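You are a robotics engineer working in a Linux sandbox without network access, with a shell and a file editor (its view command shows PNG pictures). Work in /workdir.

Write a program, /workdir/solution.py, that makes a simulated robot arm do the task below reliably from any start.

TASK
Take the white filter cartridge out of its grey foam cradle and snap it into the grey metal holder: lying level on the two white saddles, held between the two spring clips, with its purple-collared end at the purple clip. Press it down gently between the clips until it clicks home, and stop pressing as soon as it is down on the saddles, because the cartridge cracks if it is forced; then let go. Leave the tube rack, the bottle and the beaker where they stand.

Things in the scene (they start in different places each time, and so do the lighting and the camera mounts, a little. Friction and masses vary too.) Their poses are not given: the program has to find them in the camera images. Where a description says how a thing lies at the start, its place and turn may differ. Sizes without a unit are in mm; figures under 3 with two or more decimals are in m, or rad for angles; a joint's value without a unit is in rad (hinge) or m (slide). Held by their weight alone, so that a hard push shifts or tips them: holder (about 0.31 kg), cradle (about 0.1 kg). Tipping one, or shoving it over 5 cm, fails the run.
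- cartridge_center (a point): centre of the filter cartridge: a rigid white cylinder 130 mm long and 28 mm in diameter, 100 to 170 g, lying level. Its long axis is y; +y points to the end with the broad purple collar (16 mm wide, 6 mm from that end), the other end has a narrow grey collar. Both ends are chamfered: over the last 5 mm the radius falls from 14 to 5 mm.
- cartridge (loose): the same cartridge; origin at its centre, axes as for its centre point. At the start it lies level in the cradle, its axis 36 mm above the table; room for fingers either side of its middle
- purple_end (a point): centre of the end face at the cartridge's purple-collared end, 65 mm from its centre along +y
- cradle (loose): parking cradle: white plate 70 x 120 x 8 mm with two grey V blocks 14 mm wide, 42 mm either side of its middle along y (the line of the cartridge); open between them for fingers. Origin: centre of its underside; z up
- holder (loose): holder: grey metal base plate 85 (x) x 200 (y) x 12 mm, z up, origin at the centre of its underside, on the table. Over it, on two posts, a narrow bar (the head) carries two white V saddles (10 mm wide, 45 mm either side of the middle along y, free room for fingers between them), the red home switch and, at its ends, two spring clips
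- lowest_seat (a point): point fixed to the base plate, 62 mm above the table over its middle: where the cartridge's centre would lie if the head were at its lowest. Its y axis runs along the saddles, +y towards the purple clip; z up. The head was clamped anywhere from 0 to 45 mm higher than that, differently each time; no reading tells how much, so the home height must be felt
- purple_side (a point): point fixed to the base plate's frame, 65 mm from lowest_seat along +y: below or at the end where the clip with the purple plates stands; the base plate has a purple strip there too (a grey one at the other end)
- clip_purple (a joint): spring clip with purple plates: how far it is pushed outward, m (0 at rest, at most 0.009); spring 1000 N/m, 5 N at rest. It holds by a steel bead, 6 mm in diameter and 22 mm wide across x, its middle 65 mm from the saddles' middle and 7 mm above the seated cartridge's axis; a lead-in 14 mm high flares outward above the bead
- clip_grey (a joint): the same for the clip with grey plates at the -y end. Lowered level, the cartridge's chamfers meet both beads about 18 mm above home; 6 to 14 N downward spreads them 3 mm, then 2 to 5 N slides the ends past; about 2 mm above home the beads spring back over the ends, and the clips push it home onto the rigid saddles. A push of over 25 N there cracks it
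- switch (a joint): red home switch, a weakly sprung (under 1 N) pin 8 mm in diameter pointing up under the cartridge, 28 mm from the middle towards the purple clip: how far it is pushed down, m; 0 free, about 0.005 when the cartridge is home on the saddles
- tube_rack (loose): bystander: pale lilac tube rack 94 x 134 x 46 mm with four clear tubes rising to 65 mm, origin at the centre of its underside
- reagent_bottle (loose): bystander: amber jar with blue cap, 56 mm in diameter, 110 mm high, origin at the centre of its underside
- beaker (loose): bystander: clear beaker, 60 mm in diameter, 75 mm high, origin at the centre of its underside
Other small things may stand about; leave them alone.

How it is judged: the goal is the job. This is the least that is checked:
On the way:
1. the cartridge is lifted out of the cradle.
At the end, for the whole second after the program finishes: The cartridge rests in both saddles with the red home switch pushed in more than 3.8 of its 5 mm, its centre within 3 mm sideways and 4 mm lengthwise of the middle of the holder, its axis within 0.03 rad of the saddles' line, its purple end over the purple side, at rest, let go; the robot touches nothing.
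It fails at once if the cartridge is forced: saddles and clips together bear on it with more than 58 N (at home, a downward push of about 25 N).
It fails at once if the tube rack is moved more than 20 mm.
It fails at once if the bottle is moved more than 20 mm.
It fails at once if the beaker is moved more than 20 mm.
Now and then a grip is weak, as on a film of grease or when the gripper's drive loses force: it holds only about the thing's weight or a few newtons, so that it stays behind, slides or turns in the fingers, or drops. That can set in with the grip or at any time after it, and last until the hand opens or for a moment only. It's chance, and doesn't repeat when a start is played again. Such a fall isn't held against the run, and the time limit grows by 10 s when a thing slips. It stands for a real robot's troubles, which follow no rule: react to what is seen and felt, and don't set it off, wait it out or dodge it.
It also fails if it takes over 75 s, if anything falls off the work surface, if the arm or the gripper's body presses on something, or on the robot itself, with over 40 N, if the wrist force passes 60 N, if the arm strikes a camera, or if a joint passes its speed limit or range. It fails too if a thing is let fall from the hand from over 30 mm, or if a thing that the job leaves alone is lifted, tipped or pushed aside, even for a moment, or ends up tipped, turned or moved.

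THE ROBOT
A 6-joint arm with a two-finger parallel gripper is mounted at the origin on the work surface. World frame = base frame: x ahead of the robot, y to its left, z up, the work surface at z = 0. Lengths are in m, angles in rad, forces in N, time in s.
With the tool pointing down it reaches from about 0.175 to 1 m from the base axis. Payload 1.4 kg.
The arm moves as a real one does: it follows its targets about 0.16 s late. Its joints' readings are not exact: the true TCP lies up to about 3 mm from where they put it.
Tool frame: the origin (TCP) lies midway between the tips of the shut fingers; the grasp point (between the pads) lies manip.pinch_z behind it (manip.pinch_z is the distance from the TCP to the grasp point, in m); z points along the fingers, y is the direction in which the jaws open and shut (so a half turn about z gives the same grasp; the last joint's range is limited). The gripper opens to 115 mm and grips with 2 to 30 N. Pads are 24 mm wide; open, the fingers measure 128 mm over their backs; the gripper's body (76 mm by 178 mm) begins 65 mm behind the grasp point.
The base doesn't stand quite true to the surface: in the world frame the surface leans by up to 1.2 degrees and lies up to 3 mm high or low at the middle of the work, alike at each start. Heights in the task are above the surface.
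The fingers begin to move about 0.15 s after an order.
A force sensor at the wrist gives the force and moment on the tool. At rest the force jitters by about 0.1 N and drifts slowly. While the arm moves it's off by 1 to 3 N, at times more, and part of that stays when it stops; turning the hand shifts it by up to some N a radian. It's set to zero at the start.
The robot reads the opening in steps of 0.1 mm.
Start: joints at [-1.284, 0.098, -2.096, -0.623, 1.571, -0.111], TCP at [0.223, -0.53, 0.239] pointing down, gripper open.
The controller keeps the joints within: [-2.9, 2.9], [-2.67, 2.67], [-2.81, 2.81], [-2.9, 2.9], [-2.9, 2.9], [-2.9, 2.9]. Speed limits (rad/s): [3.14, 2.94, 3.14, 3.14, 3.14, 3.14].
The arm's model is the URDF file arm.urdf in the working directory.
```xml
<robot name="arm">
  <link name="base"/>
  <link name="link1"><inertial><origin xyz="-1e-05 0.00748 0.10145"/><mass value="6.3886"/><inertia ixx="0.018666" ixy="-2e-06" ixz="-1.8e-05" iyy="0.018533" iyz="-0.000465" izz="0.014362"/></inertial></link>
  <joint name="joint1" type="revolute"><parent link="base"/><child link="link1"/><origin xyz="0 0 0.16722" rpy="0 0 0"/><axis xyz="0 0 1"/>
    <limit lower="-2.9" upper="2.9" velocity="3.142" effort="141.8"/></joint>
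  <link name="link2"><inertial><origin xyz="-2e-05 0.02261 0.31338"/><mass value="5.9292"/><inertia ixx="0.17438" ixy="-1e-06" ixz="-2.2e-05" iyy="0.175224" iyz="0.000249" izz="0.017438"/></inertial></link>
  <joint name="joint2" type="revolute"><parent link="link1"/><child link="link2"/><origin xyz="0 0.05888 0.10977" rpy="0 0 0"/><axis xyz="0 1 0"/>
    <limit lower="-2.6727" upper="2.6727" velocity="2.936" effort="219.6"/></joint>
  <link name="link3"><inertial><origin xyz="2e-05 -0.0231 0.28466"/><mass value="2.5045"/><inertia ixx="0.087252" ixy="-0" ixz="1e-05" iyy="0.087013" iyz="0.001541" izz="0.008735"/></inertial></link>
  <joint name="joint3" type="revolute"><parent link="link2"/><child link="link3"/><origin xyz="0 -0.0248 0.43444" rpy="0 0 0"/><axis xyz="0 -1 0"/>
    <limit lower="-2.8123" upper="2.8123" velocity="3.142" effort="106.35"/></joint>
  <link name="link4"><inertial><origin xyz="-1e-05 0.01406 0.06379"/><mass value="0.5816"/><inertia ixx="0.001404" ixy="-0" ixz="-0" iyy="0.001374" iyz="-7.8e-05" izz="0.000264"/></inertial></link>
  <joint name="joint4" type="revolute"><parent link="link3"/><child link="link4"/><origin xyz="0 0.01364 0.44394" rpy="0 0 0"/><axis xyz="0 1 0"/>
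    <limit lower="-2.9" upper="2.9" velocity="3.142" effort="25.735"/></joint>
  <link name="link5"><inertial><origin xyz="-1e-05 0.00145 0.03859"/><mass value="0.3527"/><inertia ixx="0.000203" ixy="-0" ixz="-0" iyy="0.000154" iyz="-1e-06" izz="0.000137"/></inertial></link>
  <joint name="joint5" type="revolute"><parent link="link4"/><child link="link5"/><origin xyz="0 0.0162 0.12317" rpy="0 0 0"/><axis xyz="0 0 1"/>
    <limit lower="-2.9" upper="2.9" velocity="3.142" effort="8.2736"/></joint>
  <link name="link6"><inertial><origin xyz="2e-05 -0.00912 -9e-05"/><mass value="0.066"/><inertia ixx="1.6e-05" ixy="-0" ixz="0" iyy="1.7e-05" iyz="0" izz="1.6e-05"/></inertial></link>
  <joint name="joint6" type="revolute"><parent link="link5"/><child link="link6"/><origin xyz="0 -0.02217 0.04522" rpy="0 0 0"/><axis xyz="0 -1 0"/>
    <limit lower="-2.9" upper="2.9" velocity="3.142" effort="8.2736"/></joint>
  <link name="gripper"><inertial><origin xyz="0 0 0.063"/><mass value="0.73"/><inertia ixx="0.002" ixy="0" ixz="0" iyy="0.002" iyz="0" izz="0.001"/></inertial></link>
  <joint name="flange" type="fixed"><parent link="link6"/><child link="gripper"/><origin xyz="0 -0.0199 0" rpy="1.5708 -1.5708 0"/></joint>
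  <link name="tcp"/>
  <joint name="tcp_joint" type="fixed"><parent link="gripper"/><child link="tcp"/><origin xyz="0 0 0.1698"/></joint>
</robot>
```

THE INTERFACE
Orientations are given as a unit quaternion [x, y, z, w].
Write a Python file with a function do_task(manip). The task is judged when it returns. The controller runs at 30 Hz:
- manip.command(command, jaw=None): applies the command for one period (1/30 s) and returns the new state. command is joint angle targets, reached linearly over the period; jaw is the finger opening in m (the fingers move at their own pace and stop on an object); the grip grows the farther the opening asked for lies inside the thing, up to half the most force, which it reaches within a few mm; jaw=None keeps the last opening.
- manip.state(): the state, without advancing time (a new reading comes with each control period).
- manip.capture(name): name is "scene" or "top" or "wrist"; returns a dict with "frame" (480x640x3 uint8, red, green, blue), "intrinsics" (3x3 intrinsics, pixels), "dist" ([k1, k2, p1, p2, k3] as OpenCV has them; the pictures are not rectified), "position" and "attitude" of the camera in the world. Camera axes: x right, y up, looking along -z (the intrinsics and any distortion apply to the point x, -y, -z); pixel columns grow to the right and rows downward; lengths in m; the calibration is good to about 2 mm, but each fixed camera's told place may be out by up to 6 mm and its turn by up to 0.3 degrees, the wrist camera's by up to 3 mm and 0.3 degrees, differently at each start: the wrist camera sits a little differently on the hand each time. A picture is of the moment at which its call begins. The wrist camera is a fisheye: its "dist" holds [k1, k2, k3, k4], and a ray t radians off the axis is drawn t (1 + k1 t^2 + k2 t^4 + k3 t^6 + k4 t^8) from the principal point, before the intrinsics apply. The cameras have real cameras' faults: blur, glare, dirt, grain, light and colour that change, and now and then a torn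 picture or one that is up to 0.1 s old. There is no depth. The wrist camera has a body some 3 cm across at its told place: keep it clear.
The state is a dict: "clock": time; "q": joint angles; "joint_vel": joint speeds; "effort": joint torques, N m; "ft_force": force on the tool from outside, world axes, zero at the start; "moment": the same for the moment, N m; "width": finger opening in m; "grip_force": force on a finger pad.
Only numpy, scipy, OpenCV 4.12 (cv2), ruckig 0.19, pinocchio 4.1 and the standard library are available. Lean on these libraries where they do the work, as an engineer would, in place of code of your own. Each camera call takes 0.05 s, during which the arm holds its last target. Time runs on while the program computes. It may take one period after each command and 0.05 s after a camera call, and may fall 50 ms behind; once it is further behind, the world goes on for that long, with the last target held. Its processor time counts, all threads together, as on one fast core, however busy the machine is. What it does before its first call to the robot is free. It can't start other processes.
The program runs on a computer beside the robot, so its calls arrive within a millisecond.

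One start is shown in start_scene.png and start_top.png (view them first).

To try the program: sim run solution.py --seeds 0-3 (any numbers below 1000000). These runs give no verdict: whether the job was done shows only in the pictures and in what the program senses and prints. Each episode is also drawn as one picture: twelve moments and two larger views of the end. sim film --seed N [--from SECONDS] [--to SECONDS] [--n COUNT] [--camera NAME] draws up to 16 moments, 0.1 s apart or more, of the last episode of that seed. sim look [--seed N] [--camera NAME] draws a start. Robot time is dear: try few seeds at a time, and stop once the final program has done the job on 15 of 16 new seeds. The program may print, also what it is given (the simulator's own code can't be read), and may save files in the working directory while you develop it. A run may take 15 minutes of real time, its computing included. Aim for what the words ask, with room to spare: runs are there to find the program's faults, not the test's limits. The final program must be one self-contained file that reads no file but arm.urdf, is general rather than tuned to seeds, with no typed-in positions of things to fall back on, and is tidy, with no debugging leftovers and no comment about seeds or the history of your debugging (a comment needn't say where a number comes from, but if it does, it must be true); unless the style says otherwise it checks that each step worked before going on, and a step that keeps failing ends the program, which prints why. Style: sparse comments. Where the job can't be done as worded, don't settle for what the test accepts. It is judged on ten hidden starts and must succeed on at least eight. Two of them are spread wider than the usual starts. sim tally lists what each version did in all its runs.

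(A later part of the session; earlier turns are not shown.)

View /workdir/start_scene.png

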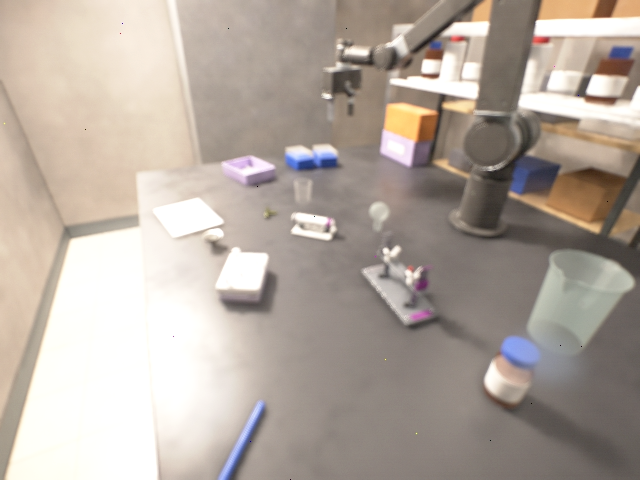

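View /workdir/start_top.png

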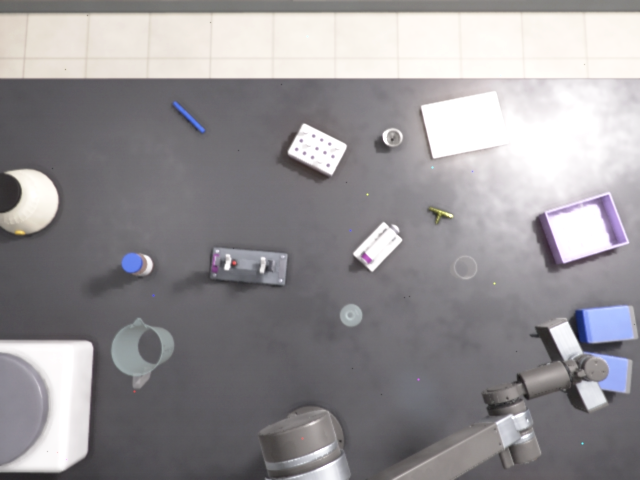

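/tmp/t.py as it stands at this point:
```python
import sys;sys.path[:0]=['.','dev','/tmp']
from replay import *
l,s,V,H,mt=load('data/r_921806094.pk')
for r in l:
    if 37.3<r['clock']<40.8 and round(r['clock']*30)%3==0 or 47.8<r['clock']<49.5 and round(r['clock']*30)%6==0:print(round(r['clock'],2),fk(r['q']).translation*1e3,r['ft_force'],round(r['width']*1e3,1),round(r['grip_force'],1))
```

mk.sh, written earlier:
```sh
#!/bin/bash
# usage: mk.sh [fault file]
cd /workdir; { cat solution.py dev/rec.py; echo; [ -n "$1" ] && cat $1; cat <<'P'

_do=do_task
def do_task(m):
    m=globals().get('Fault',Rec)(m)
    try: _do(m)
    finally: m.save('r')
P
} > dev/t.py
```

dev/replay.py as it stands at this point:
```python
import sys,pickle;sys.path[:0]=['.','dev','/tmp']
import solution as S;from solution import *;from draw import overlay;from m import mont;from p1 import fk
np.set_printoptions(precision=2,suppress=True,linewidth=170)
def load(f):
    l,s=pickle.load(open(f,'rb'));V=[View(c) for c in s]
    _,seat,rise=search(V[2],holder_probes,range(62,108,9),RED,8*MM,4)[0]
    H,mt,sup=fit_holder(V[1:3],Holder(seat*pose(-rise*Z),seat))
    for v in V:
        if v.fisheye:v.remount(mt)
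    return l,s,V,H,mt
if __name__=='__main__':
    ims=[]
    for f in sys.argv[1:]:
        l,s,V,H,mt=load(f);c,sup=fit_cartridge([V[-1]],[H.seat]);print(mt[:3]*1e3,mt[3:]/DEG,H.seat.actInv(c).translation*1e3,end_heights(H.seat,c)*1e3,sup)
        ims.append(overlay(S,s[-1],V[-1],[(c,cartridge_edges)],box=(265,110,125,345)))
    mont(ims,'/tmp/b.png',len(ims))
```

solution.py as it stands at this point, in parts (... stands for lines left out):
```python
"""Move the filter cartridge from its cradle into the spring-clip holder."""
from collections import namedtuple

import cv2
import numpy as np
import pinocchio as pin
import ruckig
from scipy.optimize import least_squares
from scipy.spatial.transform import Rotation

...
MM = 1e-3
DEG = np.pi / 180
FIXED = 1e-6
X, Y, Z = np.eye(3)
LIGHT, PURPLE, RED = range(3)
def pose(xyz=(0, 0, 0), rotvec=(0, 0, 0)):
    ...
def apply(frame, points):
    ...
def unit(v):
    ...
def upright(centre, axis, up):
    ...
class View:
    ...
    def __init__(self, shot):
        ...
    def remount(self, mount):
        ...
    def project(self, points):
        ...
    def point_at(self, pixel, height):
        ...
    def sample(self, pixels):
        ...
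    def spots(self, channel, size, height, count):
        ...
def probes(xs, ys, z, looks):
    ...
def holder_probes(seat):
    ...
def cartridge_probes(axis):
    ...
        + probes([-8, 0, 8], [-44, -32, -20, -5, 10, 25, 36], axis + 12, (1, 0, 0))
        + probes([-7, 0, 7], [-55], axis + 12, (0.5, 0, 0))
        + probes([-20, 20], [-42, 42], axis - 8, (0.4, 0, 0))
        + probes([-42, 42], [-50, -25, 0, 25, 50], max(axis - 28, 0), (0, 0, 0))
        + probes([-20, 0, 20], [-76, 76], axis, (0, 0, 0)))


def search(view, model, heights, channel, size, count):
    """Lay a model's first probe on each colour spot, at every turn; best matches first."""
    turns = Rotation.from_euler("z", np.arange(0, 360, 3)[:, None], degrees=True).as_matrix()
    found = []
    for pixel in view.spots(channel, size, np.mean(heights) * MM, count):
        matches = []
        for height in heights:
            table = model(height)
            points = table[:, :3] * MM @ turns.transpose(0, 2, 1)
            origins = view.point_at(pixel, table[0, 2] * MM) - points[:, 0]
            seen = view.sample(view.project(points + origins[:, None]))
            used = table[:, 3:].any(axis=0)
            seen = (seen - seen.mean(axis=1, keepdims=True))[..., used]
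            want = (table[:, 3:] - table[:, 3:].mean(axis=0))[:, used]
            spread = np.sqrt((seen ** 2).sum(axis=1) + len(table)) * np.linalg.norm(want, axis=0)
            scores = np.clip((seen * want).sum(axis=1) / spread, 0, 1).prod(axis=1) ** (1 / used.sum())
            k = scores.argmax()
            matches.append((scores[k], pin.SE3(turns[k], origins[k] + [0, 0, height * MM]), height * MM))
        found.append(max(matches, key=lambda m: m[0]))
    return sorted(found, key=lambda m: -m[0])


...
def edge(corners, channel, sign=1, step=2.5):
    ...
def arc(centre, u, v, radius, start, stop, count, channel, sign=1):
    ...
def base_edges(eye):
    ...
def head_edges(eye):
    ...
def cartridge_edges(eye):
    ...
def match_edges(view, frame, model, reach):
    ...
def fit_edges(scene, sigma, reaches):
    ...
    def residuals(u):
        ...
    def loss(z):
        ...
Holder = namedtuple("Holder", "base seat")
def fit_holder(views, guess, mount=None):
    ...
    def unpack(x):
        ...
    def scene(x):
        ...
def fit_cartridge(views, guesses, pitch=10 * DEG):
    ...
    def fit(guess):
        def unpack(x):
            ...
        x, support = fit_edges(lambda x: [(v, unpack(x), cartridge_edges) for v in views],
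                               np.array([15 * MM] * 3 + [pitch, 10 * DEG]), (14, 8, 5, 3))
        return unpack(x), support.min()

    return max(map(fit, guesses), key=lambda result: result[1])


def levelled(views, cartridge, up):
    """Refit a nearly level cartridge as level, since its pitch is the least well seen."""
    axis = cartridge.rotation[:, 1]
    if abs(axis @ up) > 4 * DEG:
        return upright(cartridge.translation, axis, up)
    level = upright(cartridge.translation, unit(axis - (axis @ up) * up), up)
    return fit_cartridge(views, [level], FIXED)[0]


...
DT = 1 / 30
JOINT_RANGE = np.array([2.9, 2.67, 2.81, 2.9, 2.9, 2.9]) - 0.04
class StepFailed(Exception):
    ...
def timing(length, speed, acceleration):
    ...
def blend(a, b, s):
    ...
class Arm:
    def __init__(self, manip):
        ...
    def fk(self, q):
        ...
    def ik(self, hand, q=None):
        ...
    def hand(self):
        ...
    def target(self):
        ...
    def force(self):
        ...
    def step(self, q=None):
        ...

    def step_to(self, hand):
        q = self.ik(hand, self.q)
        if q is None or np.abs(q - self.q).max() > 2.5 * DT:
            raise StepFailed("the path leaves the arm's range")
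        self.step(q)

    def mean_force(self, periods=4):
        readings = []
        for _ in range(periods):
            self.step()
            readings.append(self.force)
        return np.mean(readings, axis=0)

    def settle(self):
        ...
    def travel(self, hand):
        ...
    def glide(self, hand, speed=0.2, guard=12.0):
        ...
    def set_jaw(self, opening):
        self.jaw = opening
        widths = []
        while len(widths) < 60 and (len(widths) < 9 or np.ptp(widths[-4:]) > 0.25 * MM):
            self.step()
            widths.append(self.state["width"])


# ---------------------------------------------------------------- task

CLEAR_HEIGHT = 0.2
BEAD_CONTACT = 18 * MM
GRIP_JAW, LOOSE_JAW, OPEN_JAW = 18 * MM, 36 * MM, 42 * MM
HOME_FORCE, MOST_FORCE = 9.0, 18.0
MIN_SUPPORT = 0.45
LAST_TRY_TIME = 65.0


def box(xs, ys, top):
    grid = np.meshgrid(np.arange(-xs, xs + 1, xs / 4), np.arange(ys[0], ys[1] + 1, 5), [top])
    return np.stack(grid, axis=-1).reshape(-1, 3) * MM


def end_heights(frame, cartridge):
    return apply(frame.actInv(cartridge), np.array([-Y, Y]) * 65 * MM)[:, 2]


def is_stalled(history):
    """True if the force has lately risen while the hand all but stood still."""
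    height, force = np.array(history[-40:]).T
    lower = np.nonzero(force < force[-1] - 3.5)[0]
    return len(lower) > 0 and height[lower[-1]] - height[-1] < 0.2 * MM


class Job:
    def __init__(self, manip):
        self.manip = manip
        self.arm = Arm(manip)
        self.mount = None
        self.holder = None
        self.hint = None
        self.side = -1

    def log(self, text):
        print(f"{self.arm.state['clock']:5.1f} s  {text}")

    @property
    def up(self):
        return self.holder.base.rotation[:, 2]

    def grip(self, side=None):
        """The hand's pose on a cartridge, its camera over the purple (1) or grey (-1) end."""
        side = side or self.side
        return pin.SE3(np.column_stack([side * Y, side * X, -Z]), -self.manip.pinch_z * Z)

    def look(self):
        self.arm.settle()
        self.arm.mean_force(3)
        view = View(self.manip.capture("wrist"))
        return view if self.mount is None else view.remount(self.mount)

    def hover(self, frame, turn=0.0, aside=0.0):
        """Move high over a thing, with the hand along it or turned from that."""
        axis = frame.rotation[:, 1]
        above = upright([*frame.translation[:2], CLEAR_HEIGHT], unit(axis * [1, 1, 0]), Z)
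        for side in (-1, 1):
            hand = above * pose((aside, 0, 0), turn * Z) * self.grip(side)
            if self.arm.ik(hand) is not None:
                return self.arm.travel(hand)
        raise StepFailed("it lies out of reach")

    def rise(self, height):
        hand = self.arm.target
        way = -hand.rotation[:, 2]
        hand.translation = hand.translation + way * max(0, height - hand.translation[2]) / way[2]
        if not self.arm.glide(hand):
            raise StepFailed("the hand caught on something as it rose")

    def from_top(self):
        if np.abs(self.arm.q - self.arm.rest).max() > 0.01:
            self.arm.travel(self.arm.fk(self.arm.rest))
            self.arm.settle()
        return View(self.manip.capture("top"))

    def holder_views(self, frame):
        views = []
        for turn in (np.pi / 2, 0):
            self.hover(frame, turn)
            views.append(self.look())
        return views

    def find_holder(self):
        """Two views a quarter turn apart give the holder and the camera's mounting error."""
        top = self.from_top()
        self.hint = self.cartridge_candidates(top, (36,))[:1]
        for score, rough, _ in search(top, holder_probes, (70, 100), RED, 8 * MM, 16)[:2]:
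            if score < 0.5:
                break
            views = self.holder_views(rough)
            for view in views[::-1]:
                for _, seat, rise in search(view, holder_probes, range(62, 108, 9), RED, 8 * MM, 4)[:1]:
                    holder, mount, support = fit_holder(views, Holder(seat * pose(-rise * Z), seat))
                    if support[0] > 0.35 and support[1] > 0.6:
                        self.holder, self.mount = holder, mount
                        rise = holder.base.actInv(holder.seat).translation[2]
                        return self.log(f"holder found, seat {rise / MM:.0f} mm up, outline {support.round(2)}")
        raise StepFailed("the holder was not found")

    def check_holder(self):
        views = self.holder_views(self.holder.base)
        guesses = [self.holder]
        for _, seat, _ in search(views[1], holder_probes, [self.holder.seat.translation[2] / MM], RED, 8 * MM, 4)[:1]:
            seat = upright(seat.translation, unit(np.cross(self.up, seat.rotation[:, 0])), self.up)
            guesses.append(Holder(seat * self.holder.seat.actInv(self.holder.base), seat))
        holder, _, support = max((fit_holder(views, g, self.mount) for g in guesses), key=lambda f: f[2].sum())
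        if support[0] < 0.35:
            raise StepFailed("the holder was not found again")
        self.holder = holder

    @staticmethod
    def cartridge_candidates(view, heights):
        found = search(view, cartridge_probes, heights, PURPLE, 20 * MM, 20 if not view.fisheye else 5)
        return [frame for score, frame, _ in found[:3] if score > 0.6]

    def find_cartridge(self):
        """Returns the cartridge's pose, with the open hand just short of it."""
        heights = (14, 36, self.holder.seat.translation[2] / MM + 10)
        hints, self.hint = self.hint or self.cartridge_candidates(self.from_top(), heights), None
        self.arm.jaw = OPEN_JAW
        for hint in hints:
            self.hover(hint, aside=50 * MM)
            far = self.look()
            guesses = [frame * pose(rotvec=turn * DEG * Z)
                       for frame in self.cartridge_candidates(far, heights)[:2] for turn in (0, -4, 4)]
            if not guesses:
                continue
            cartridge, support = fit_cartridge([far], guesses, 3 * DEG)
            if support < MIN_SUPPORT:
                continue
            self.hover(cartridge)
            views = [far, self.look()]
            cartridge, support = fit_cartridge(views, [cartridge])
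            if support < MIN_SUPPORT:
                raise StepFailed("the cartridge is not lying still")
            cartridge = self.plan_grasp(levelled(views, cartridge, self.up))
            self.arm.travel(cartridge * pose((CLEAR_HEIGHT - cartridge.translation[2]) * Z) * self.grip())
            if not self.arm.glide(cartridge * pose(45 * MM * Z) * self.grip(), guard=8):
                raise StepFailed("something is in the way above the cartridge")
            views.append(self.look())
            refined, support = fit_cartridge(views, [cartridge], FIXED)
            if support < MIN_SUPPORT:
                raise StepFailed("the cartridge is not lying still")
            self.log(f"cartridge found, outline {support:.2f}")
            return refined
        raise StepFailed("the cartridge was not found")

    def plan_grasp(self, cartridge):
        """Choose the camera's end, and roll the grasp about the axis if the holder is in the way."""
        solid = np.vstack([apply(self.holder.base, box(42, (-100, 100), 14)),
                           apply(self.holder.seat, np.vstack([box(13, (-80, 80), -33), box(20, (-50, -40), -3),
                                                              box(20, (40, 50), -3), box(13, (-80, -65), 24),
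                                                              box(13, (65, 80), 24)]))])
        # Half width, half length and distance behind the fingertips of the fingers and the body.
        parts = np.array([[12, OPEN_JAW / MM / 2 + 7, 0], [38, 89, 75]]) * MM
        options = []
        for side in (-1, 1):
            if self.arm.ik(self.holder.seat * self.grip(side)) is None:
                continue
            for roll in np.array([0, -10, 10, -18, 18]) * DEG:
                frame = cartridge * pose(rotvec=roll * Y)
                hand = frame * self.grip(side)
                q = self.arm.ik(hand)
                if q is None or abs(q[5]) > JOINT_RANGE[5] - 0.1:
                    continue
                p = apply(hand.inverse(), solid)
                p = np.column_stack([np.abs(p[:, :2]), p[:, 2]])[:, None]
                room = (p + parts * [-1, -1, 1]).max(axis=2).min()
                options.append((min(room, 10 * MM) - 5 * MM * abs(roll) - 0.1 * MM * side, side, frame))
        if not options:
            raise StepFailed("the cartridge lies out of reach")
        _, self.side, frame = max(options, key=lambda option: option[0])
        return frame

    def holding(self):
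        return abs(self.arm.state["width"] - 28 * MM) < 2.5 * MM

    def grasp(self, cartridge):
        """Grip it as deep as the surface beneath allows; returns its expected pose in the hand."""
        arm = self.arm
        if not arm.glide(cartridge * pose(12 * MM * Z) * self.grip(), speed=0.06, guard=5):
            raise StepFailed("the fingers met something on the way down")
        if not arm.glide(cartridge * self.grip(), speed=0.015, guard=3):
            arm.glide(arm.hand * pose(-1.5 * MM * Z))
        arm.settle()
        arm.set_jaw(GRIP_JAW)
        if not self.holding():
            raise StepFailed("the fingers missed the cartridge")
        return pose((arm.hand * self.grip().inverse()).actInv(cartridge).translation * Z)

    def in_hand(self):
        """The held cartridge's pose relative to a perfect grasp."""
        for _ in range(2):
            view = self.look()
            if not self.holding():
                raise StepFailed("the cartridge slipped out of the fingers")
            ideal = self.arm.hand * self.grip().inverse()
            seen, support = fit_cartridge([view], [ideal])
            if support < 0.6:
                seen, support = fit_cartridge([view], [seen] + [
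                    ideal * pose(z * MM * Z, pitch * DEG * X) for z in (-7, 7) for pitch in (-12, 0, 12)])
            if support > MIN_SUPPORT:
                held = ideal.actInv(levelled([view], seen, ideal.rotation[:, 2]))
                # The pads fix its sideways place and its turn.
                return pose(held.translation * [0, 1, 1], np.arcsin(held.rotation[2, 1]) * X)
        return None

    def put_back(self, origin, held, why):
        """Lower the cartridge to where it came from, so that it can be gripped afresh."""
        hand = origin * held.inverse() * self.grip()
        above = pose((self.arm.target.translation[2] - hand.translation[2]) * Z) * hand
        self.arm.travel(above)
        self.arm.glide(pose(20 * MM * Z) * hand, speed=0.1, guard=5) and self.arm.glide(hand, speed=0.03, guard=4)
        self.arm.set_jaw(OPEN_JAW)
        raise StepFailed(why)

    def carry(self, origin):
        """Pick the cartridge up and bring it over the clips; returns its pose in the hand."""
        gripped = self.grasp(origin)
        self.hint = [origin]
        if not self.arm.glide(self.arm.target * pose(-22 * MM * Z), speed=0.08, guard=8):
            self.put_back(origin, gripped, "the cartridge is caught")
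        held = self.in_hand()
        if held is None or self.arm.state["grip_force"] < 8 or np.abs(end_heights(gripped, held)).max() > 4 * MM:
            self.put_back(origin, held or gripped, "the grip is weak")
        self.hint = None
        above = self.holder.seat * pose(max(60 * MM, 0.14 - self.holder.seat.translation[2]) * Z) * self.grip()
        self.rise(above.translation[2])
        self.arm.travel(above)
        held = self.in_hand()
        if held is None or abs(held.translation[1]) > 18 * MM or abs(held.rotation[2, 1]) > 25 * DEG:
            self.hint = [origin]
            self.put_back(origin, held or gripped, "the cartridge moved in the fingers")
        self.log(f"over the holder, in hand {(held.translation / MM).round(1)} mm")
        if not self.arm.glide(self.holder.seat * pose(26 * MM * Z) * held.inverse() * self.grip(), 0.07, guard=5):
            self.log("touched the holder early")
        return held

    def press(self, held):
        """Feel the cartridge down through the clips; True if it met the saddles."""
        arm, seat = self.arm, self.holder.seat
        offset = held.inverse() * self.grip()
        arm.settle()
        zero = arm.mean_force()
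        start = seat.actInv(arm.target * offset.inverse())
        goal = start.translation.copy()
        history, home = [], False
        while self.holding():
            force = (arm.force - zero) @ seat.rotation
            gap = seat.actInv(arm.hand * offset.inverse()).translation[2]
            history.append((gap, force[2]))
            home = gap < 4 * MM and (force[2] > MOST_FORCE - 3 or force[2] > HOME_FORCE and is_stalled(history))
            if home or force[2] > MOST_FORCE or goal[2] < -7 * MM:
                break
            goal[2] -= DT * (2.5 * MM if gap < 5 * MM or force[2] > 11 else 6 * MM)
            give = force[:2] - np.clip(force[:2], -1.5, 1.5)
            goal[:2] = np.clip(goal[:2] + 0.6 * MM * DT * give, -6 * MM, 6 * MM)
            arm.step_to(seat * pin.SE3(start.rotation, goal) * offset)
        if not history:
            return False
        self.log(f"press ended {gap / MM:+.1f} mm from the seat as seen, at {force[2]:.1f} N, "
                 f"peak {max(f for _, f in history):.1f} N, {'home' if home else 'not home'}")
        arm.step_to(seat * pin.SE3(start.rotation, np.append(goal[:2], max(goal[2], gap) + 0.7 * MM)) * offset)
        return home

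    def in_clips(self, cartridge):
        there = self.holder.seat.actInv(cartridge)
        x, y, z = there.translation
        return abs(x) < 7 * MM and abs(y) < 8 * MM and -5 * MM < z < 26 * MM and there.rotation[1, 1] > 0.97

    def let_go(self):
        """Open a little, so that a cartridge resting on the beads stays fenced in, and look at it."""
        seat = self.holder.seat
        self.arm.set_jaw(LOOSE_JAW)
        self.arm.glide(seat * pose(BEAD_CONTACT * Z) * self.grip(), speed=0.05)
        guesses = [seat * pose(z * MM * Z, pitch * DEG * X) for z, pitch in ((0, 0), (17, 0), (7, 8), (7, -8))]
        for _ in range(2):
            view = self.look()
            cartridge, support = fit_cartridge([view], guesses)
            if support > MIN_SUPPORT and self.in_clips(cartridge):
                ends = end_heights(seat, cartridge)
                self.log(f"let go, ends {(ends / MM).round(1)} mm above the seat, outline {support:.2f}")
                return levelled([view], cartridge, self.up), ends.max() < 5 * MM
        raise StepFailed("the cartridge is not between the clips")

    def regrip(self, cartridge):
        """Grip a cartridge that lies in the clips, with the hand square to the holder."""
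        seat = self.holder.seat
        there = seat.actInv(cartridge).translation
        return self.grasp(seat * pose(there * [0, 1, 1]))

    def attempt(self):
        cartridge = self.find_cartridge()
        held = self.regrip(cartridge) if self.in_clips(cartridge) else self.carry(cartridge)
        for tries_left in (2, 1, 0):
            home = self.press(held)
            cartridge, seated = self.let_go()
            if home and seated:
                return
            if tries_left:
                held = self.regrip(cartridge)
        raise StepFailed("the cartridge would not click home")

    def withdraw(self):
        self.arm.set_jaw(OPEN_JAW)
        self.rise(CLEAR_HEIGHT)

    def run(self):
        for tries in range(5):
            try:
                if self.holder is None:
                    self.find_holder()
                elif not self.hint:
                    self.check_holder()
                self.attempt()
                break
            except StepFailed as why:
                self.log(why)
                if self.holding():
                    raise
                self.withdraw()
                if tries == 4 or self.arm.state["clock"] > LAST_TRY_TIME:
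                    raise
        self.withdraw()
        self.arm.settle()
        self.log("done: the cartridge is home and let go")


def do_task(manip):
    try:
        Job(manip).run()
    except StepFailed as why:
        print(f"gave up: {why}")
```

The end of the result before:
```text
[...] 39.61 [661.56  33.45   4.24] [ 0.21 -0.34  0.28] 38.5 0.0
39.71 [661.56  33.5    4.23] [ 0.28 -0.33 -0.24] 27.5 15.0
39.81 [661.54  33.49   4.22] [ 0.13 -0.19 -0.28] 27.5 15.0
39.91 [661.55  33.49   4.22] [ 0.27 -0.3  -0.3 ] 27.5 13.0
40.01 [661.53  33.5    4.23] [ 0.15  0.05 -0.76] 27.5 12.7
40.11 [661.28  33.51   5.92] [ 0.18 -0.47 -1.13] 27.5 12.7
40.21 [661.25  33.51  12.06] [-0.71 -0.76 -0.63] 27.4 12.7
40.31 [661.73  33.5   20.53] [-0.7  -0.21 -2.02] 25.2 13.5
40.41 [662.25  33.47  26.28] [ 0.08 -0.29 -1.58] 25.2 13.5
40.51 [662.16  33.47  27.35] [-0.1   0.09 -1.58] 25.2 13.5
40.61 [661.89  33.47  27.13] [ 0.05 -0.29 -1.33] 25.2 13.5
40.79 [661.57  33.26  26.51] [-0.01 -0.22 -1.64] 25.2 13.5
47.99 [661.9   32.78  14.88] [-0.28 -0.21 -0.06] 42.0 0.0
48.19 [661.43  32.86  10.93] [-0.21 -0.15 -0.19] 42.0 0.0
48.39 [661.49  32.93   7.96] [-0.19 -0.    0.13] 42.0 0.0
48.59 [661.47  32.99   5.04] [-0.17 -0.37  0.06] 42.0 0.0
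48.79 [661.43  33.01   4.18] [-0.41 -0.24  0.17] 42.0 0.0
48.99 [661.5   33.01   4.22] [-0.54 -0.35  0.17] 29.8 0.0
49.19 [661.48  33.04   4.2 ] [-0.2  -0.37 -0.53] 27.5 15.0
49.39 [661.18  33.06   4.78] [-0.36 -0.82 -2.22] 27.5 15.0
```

```bash
cd /workdir; python3 - <<'E'
s=open('solution.py').read()
s=s[:s.index("# ---------------------------------------------------------------- task")]
s=s.replace('''def levelled(views''','''def clutter(views, points):
    """Share of the points that look much brighter than the table in every view."""
    bright = [v.sample(v.project(points)[None])[0, :, LIGHT] / np.median(v.maps[::8, ::8, LIGHT]) for v in views]
    return np.clip((np.min(bright, axis=0) - 1.3) / 0.4, 0, 1).mean()


def levelled(views''')
s+='''# ---------------------------------------------------------------- task

CLEAR_HEIGHT = 0.2
BEAD_CONTACT = 18 * MM
GRIP_JAW, LOOSE_JAW, OPEN_JAW, WIDE_JAW = 18 * MM, 36 * MM, 42 * MM, 112 * MM
HOME_FORCE, MOST_FORCE = 9.0, 17.0
MIN_SUPPORT = 0.4
TRIES, LAST_TRY_TIME = 5, 68.0


def grid(xs, ys, zs):
    return np.stack(np.meshgrid(xs, ys, zs), axis=-1).reshape(-1, 3) * MM


def slab(half_width, y0, y1, top):
    return grid(np.linspace(-half_width, half_width, 9), np.arange(y0, y1 + 1, 5), [top])


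HEAD_TOPS = np.vstack([slab(13, -80, 80, -33), slab(20, -50, -40, -3), slab(20, 40, 50, -3),
                       slab(13, -80, -65, 24), slab(13, 65, 80, 24)])
BASE_TOP = slab(42, -100, 100, 14)
FINGER_ROOM = grid([-29, -21, 21, 29], np.arange(-16, 17, 4), [0, 15, 32])
# Half width, half length and distance behind the fingertips of the fingers and of the body.
HAND_PARTS = np.array([[12, OPEN_JAW / MM / 2 + 7, 0], [38, 89, 75]]) * MM


def end_heights(frame, cartridge):
    return apply(frame.actInv(cartridge), np.array([-Y, Y]) * 65 * MM)[:, 2]


def is_stalled(history):
    """True if the force has lately risen while the hand all but stood still."""
    height, force = np.array(history[-40:]).T
    lower = np.nonzero(force < force[-1] - 3.5)[0]
    return len(lower) > 0 and height[lower[-1]] - height[-1] < 0.2 * MM


def holder_candidates(view, seats):
    return [Holder(seat * pose(-rise * Z), seat)
            for score, seat, rise in search(view, holder_probes, seats, RED, 8 * MM)[:2] if score > 0.5]


def cartridge_candidates(view, heights):
    return [frame for score, frame, _ in search(view, cartridge_probes, heights, PURPLE, 20 * MM)[:2] if score > 0.65]


class Job:
    def __init__(self, manip):
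        self.manip = manip
        self.arm = Arm(manip)
        self.mount = None
        self.holder = None
        self.last_seen = []
        self.blocked = []
        self.side = -1

    def log(self, text):
        print(f"{self.arm.state['clock']:5.1f} s  {text}")

    @property
    def up(self):
        return self.holder.base.rotation[:, 2]

    def grip(self, side=None):
        """The hand's pose on a cartridge, its camera over the purple (1) or grey (-1) end."""
        side = side or self.side
        return pin.SE3(np.column_stack([side * Y, side * X, -Z]), -self.manip.pinch_z * Z)

    def holding(self):
        return self.arm.jaw == GRIP_JAW and GRIP_JAW + 2 * MM < self.arm.state["width"] < 31 * MM

    def on_table(self, cartridge):
        return self.holder.base.actInv(cartridge).translation[2] < 26 * MM

    def in_clips(self, cartridge):
        there = self.holder.seat.actInv(cartridge)
        x, y, z = there.translation
        return abs(x) < 7 * MM and abs(y) < 8 * MM and -5 * MM < z < 26 * MM and there.rotation[1, 1] > 0.97

    def look(self):
        self.arm.settle()
        self.arm.hold(3)
        view = View(self.manip.capture("wrist"))
        return view if self.mount is None else view.remount(self.mount)

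    def look_down_on(self, frame, turn=0.0, aside=0.0):
        """Wrist picture from high over a thing, with the fingers wide and out of the way."""
        self.arm.jaw = WIDE_JAW
        above = upright([*frame.translation[:2], CLEAR_HEIGHT], unit(frame.rotation[:, 1] * [1, 1, 0]), Z)
        for side in (-1, 1):
            hand = above * pose(aside * X, turn * Z) * self.grip(side)
            if self.arm.ik(hand) is not None:
                self.arm.travel(hand)
                return self.look()
        raise StepFailed("a viewpoint is out of reach")

    def look_from_top(self):
        if np.abs(self.arm.q - self.arm.rest).max() > 0.01:
            self.arm.travel(self.arm.fk(self.arm.rest))
            self.arm.settle()
        return View(self.manip.capture("top"))

    def rise(self, height):
        hand = self.arm.target
        distance = max(0, height - hand.translation[2]) / hand.rotation[2, 2]
        if not self.arm.glide(hand * pose(distance * Z)):
            raise StepFailed("the hand caught on something as it rose")

    def find_holder(self):
        """Two views a quarter turn apart give the holder and the camera's mounting error."""
        top = self.look_from_top()
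        self.last_seen = cartridge_candidates(top, [36])[:1]
        for rough in holder_candidates(top, (70, 100)):
            views = [self.look_down_on(rough.seat, turn) for turn in (np.pi / 2, 0)]
            for view in views[::-1]:
                for guess in holder_candidates(view, range(62, 108, 9))[:1]:
                    holder, mount, support = fit_holder(views, guess)
                    if support[0] > MIN_SUPPORT and support[1] > 0.6:
                        self.holder, self.mount = holder, mount
                        rise = holder.base.actInv(holder.seat).translation[2]
                        self.log(f"holder found, seat {rise / MM:.0f} mm up, outline {support.round(2)}")
                        return
        raise StepFailed("the holder was not found")

    def check_holder(self):
        """Measure the holder again, since a falling cartridge may have shoved it."""
        old = self.holder
        view = self.look_down_on(old.base)
        guesses = [old]
        for guess in holder_candidates(view, [old.seat.translation[2] / MM])[:1]:
            seat = upright(guess.seat.translation, unit(np.cross(self.up, guess.seat.rotation[:, 0])), self.up)
            guesses.append(Holder(seat * old.seat.actInv(old.base), seat))
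        holder, _, support = max((fit_holder([view], g, self.mount) for g in guesses), key=lambda fit: fit[2].sum())
        if support[0] < MIN_SUPPORT:
            raise StepFailed("the holder was not found again")
        self.holder = holder

    def find_cartridge(self):
        """Returns the cartridge's pose and where along it to grip, with the open hand just above."""
        heights = (14, 36, self.holder.seat.translation[2] / MM + 10)
        places = self.last_seen or cartridge_candidates(self.look_from_top(), heights)
        self.last_seen = []
        for place in places:
            views = [self.look_down_on(place, aside=50 * MM)]
            guesses = [frame * pose(rotvec=turn * DEG * Z)
                       for frame in cartridge_candidates(views[0], heights) for turn in (0, -4, 4)]
            if guesses:
                cartridge, support = fit_cartridge(views, guesses, 3 * DEG)
                if support > MIN_SUPPORT:
                    break
        else:
            raise StepFailed("the cartridge was not found")
        self.last_seen = [cartridge]
        views.append(self.look_down_on(cartridge))
        cartridge, support = fit_cartridge(views, [cartridge])
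        if support < MIN_SUPPORT:
            raise StepFailed("two views of the cartridge disagree")
        cartridge, shift = self.plan_grasp(views, levelled(views, cartridge, self.up))
        spot = cartridge * pose(shift * Y)
        self.arm.jaw = OPEN_JAW
        self.arm.travel(spot * pose((CLEAR_HEIGHT - spot.translation[2]) * Z) * self.grip())
        if not self.arm.glide(spot * pose((75 if self.on_table(spot) else 45) * MM * Z) * self.grip(), guard=8):
            raise StepFailed("something is in the way above the cartridge")
        cartridge, support = fit_cartridge(views + [self.look()], [cartridge], FIXED)
        if support < MIN_SUPPORT:
            raise StepFailed("the cartridge is not lying still")
        self.log(f"cartridge found, outline {support:.2f}")
        return cartridge, shift

    def plan_grasp(self, views, cartridge):
        """Choose the camera's end, a roll about the axis and a place along it that leave the hand room."""
        solid = np.vstack([apply(self.holder.base, BASE_TOP), apply(self.holder.seat, HEAD_TOPS)])
        sides = [side for side in (-1, 1) if self.arm.ik(self.holder.seat * self.grip(side)) is not None]
        fallen = self.on_table(cartridge)
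        options = []
        for shift in np.arange(-40, 41, 10) * MM if fallen else [0.0]:
            spot = cartridge * pose(shift * Y)
            cost = 0.1 * abs(shift)
            if fallen:
                cost += 0.15 * clutter(views, apply(spot, FINGER_ROOM))
                cost += 0.03 * sum(np.linalg.norm(spot.translation - p) < 15 * MM for p in self.blocked)
            for side, roll in product(sides, np.array([0, -10, 10, -18, 18]) * DEG):
                hand = spot * pose(rotvec=roll * Y) * self.grip(side)
                q = self.arm.ik(hand)
                if q is None or abs(q[5]) > JOINT_RANGE[5] - 0.1:
                    continue
                points = apply(hand.inverse(), solid)
                points[:, :2] = np.abs(points[:, :2])
                room = min((points[:, None] + HAND_PARTS * [-1, -1, 1]).max(axis=2).min(), 10 * MM)
                options.append((cost - room + 5 * MM * abs(roll) + 0.5 * MM * side, side, roll, shift))
        if not options:
            raise StepFailed("the cartridge lies out of reach")
        _, self.side, roll, shift = min(options)
        return cartridge * pose(rotvec=roll * Y), shift

    def grasp(self, cartridge, shift=0.0):
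        """Grip it as deep as the surface beneath allows; returns its expected pose in the hand."""
        arm, spot = self.arm, cartridge * pose(shift * Y)
        if not arm.glide(spot * pose(12 * MM * Z) * self.grip(), 0.03 if self.on_table(spot) else 0.06, guard=4):
            self.blocked.append(spot.translation)
            raise StepFailed("the fingers met something on the way down")
        if not arm.glide(spot * self.grip(), 0.015, guard=3):
            arm.glide(arm.hand * pose(-1.5 * MM * Z))
        arm.settle()
        arm.set_jaw(GRIP_JAW)
        if not self.holding():
            self.blocked.append(spot.translation)
            raise StepFailed("the fingers missed the cartridge")
        return pose((arm.hand * self.grip().inverse()).actInv(cartridge).translation * [0, 1, 1])

    def in_hand(self, expected):
        """The held cartridge's pose relative to a perfect grasp, or None if it can't be made out."""
        for _ in range(2):
            view = self.look()
            if not self.holding():
                raise StepFailed("the cartridge slipped out of the fingers")
            ideal = self.arm.hand * self.grip().inverse()
            seen, support = fit_cartridge([view], [ideal * expected])
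            if support < 0.65:
                seen, support = fit_cartridge([view], [seen] + [
                    ideal * pose(z * MM * Z, pitch * DEG * X) * pose(expected.translation * Y)
                    for z in (0, -8, -16) for pitch in (-24, -12, 0, 12, 24)])
            if support > MIN_SUPPORT:
                held = ideal.actInv(levelled([view], seen, ideal.rotation[:, 2]))
                # The pads fix its sideways place and its turn.
                return pose(held.translation * [0, 1, 1], np.arcsin(held.rotation[2, 1]) * X)
        return None

    def lift(self, origin, shift):
        """Lift the cartridge a little, and put it back if the grip does not hold it firmly."""
        arm = self.arm
        gripped = self.grasp(origin, shift)
        free = arm.glide(arm.target * pose(-22 * MM * Z), 0.08, guard=8)
        held = self.in_hand(gripped)
        if free and held is not None and arm.state["grip_force"] > 8 \\
                and np.abs(end_heights(gripped, held)).max() < 4 * MM:
            return held
        arm.glide(origin * (held or gripped).inverse() * self.grip(), 0.02, guard=3)
        arm.set_jaw(OPEN_JAW)
        raise StepFailed("the cartridge did not come up firmly and was put back")

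    def carry(self, held):
        """Bring the cartridge down to just above the beads; returns its pose in the hand."""
        arm, seat = self.arm, self.holder.seat
        self.last_seen = []
        above = seat * pose(max(60 * MM, 0.14 - seat.translation[2]) * Z) * held.inverse() * self.grip()
        self.rise(above.translation[2])
        arm.travel(above)
        held = self.in_hand(held) or held
        self.log(f"over the holder, {(held.translation[1:] / MM).round(1)} mm along and up from a perfect grasp")
        arm.glide(seat * pose(40 * MM * Z) * held.inverse() * self.grip(), 0.08, guard=6)
        arm.glide(seat * pose(26 * MM * Z) * held.inverse() * self.grip(), 0.04, guard=4)
        if abs(held.translation[1]) < 5 * MM and np.abs(end_heights(pose(), held)).max() < 6 * MM:
            return held
        self.log("the grasp is too far off to press with: resting it on the beads")
        arm.glide(seat * pose((BEAD_CONTACT - 3 * MM) * Z) * held.inverse() * self.grip(), 0.008, guard=2.5)
        return self.regrip(self.let_go()[0])

    def press(self, held):
        """Feel the cartridge down through the clips; True if it met the saddles."""
        arm, seat = self.arm, self.holder.seat
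        offset = held.inverse() * self.grip()
        arm.settle()
        zero = arm.hold(4)
        start = seat.actInv(arm.target * offset.inverse())
        goal = start.translation.copy()
        history = []
        while True:
            force = (arm.force - zero) @ seat.rotation
            gap = seat.actInv(arm.hand * offset.inverse()).translation[2]
            history.append((gap, force[2]))
            # With only one end clicked in the force is as high, but the hand still sinks.
            home = gap < 4 * MM and force[2] > HOME_FORCE and is_stalled(history)
            if home or force[2] > MOST_FORCE or goal[2] < -7 * MM or not self.holding():
                break
            goal[2] -= DT * (2.5 * MM if gap < 5 * MM or force[2] > 8 else 6 * MM)
            sideways = force[:2] - np.clip(force[:2], -1.5, 1.5)
            goal[:2] = np.clip(goal[:2] + 0.6 * MM * DT * sideways, -6 * MM, 6 * MM)
            arm.step_to(seat * pin.SE3(start.rotation, goal) * offset)
        goal[2] = max(goal[2], gap) + 0.7 * MM
        arm.step_to(seat * pin.SE3(start.rotation, goal) * offset)
        home = home or gap < 2 * MM and force[2] > MOST_FORCE
        self.log(f"press ended {gap / MM:+.1f} mm from the seat as seen, at {force[2]:.1f} N, "
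                 f"peak {max(f for _, f in history):.1f} N: {'home' if home else 'not home'}")
        return home

    def let_go(self):
        """Open a little, so that a cartridge resting on the beads stays fenced in, and look at it."""
        seat = self.holder.seat
        self.arm.set_jaw(LOOSE_JAW)
        self.arm.glide(seat * pose(BEAD_CONTACT * Z) * self.grip(), 0.05)
        guesses = [seat * pose(z * MM * Z, pitch * DEG * X) for z, pitch in ((0, 0), (17, 0), (7, 8), (7, -8))]
        for _ in range(2):
            view = self.look()
            cartridge, support = fit_cartridge([view], guesses)
            if support > MIN_SUPPORT and self.in_clips(cartridge):
                ends = end_heights(seat, cartridge)
                self.log(f"let go, ends {(ends / MM).round(1)} mm above the seat, outline {support:.2f}")
                return levelled([view], cartridge, self.up), ends.max() < 4 * MM
        raise StepFailed("the cartridge is not between the clips")

    def regrip(self, cartridge):
        """Grip a cartridge that lies in the clips, with the hand square to the holder."""
        seat = self.holder.seat
        self.last_seen = []
        return self.grasp(seat * pose(seat.actInv(cartridge).translation * [0, 1, 1]))

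    def attempt(self):
        if self.holder is None:
            self.find_holder()
        elif not self.last_seen:
            self.check_holder()
        cartridge, shift = self.find_cartridge()
        held = self.regrip(cartridge) if self.in_clips(cartridge) else self.carry(self.lift(cartridge, shift))
        for presses_left in (2, 1, 0):
            home = self.press(held)
            cartridge, seated = self.let_go()
            if home and seated:
                return
            if presses_left:
                held = self.regrip(cartridge)
        raise StepFailed("the cartridge would not click home")

    def withdraw(self):
        if self.arm.state["width"] < OPEN_JAW - MM:
            self.arm.set_jaw(OPEN_JAW)
        self.rise(CLEAR_HEIGHT - self.manip.pinch_z)

    def run(self):
        for tries_left in reversed(range(TRIES)):
            try:
                self.attempt()
                break
            except StepFailed as why:
                self.log(why)
                if self.holding():
                    raise
                self.withdraw()
                if not tries_left or self.arm.state["clock"] > LAST_TRY_TIME:
                    raise
        self.withdraw()
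        self.arm.settle()
        self.log("done: the cartridge is home and let go")


def do_task(manip):
    try:
        Job(manip).run()
    except StepFailed as why:
        print(f"gave up: {why}")
'''
def rep(a,b):
    global s
    assert s.count(a)==1,a
    s=s.replace(a,b)
rep("from collections import namedtuple\n","from collections import namedtuple\nfrom itertools import product\n")
rep("def search(view, model, heights, channel, size, count):","def search(view, model, heights, channel, size):")
rep("np.mean(heights) * MM, count):","np.mean(heights) * MM, count=5 if view.fisheye else 20):")
rep("    def mean_force(self, periods=4):\n","    def hold(self, periods):\n        \"\"\"Stand still; returns the mean force.\"\"\"\n")
open('solution.py','w').write(s)
E
sed -i 's/,RED,8\*MM,4)/,RED,8*MM)/' dev/replay.py; python3 -c "import solution"
cat > dev/run.sh <<'E'
cd /workdir; sed "s/KINDS_/$1/" dev/f_all.py > /tmp/f.py; dev/mk.sh /tmp/f.py; sim run dev/t.py --seeds $2
E
bash dev/run.sh "[(2.7,3.3,.033)]" 43,44,47,48
```

```text
seed 43: ran (44.43 s, 0.76 s of it while the program computed)
  peaks (forces smoothed over 0.04 s; joint_speed as a share of its limit): {'wrist_N': 8.51, 'joint_speed': 0.57}
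  printed:
    FAULT (2.7, 3.3, 0.033)
      4.3 s  holder found, seat 64 mm up, outline [0.65 0.93]
      8.9 s  cartridge found, outline 0.73
     15.3 s  the cartridge slipped out of the fingers
     24.8 s  cartridge found, outline 0.68
     31.3 s  over the holder, [-0.1  0.1] mm along and up from a perfect grasp
     40.0 s  press ended -1.2 mm from the seat as seen, at 9.2 N, peak 9.2 N: home
     41.4 s  let go, ends [-1.3 -0.8] mm above the seat, outline 0.82
     43.1 s  done: the cartridge is home and let go
    saved data/r_921857305.pk
seed 44: ran (45.86 s, 0.49 s of it while the program computed)
  peaks (forces smoothed over 0.04 s; joint_speed as a share of its limit): {'wrist_N': 8.34, 'joint_speed': 0.57}
  printed:
    FAULT (2.7, 3.3, 0.033)
      4.3 s  holder found, seat 75 mm up, outline [0.72 0.98]
      9.2 s  cartridge found, outline 0.70
     15.4 s  the cartridge slipped out of the fingers
     25.3 s  cartridge found, outline 0.78
     32.9 s  over the holder, [-0.9 -0.1] mm along and up from a perfect grasp
     41.4 s  press ended -1.6 mm from the seat as seen, at 9.2 N, peak 9.2 N: home
     42.8 s  let go, ends [-0.7 -1.6] mm above the seat, outline 0.86
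     44.6 s  done: the cartridge is home and let go
    saved data/r_921857280.pk
seed 47: ran (46.62 s, 0.82 s of it while the program computed)
  peaks (forces smoothed over 0.04 s; joint_speed as a share of its limit): {'wrist_N': 8.09, 'joint_speed': 0.57}
  printed:
    FAULT (2.7, 3.3, 0.033)
      4.4 s  holder found, seat 104 mm up, outline [0.72 0.91]
      9.6 s  cartridge found, outline 0.85
     16.6 s  the cartridge slipped out of the fingers
     25.9 s  cartridge found, outline 0.82
     33.0 s  over the holder, [-0.5 -0. ] mm along and up from a perfect grasp
     42.4 s  press ended -1.7 mm from the seat as seen, at 9.1 N, peak 9.7 N: home
     43.8 s  let go, ends [-1.7 -0.8] mm above the seat, outline 0.87
     45.3 s  done: the cartridge is home and let go
    saved data/r_921858319.pk
seed 48: ran (38.19 s, 0.51 s of it while the program computed)
  peaks (forces smoothed over 0.04 s; joint_speed as a share of its limit): {'wrist_N': 8.54, 'joint_speed': 0.57}
  printed:
    FAULT (2.7, 3.3, 0.033)
      4.3 s  holder found, seat 94 mm up, outline [0.63 0.9 ]
      9.1 s  cartridge found, outline 0.81
     12.5 s  the cartridge slipped out of the fingers
     18.3 s  cartridge found, outline 0.82
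     24.7 s  over the holder, [ 0.  -1.1] mm along and up from a perfect grasp
     33.9 s  press ended -2.6 mm from the seat as seen, at 9.2 N, peak 9.2 N: home
     35.3 s  let go, ends [-0.4 -1.1] mm above the seat, outline 0.85
     36.9 s  done: the cartridge is home and let go
    saved data/r_921857200.pk
seed 43 drawn, picture: /workdir/pics/film_18_43.png
seed 44 drawn, picture: /workdir/pics/film_18_44.png
seed 47 drawn, picture: /workdir/pics/film_18_47.png
seed 48 drawn, picture: /workdir/pics/film_18_48.png
4 run
```

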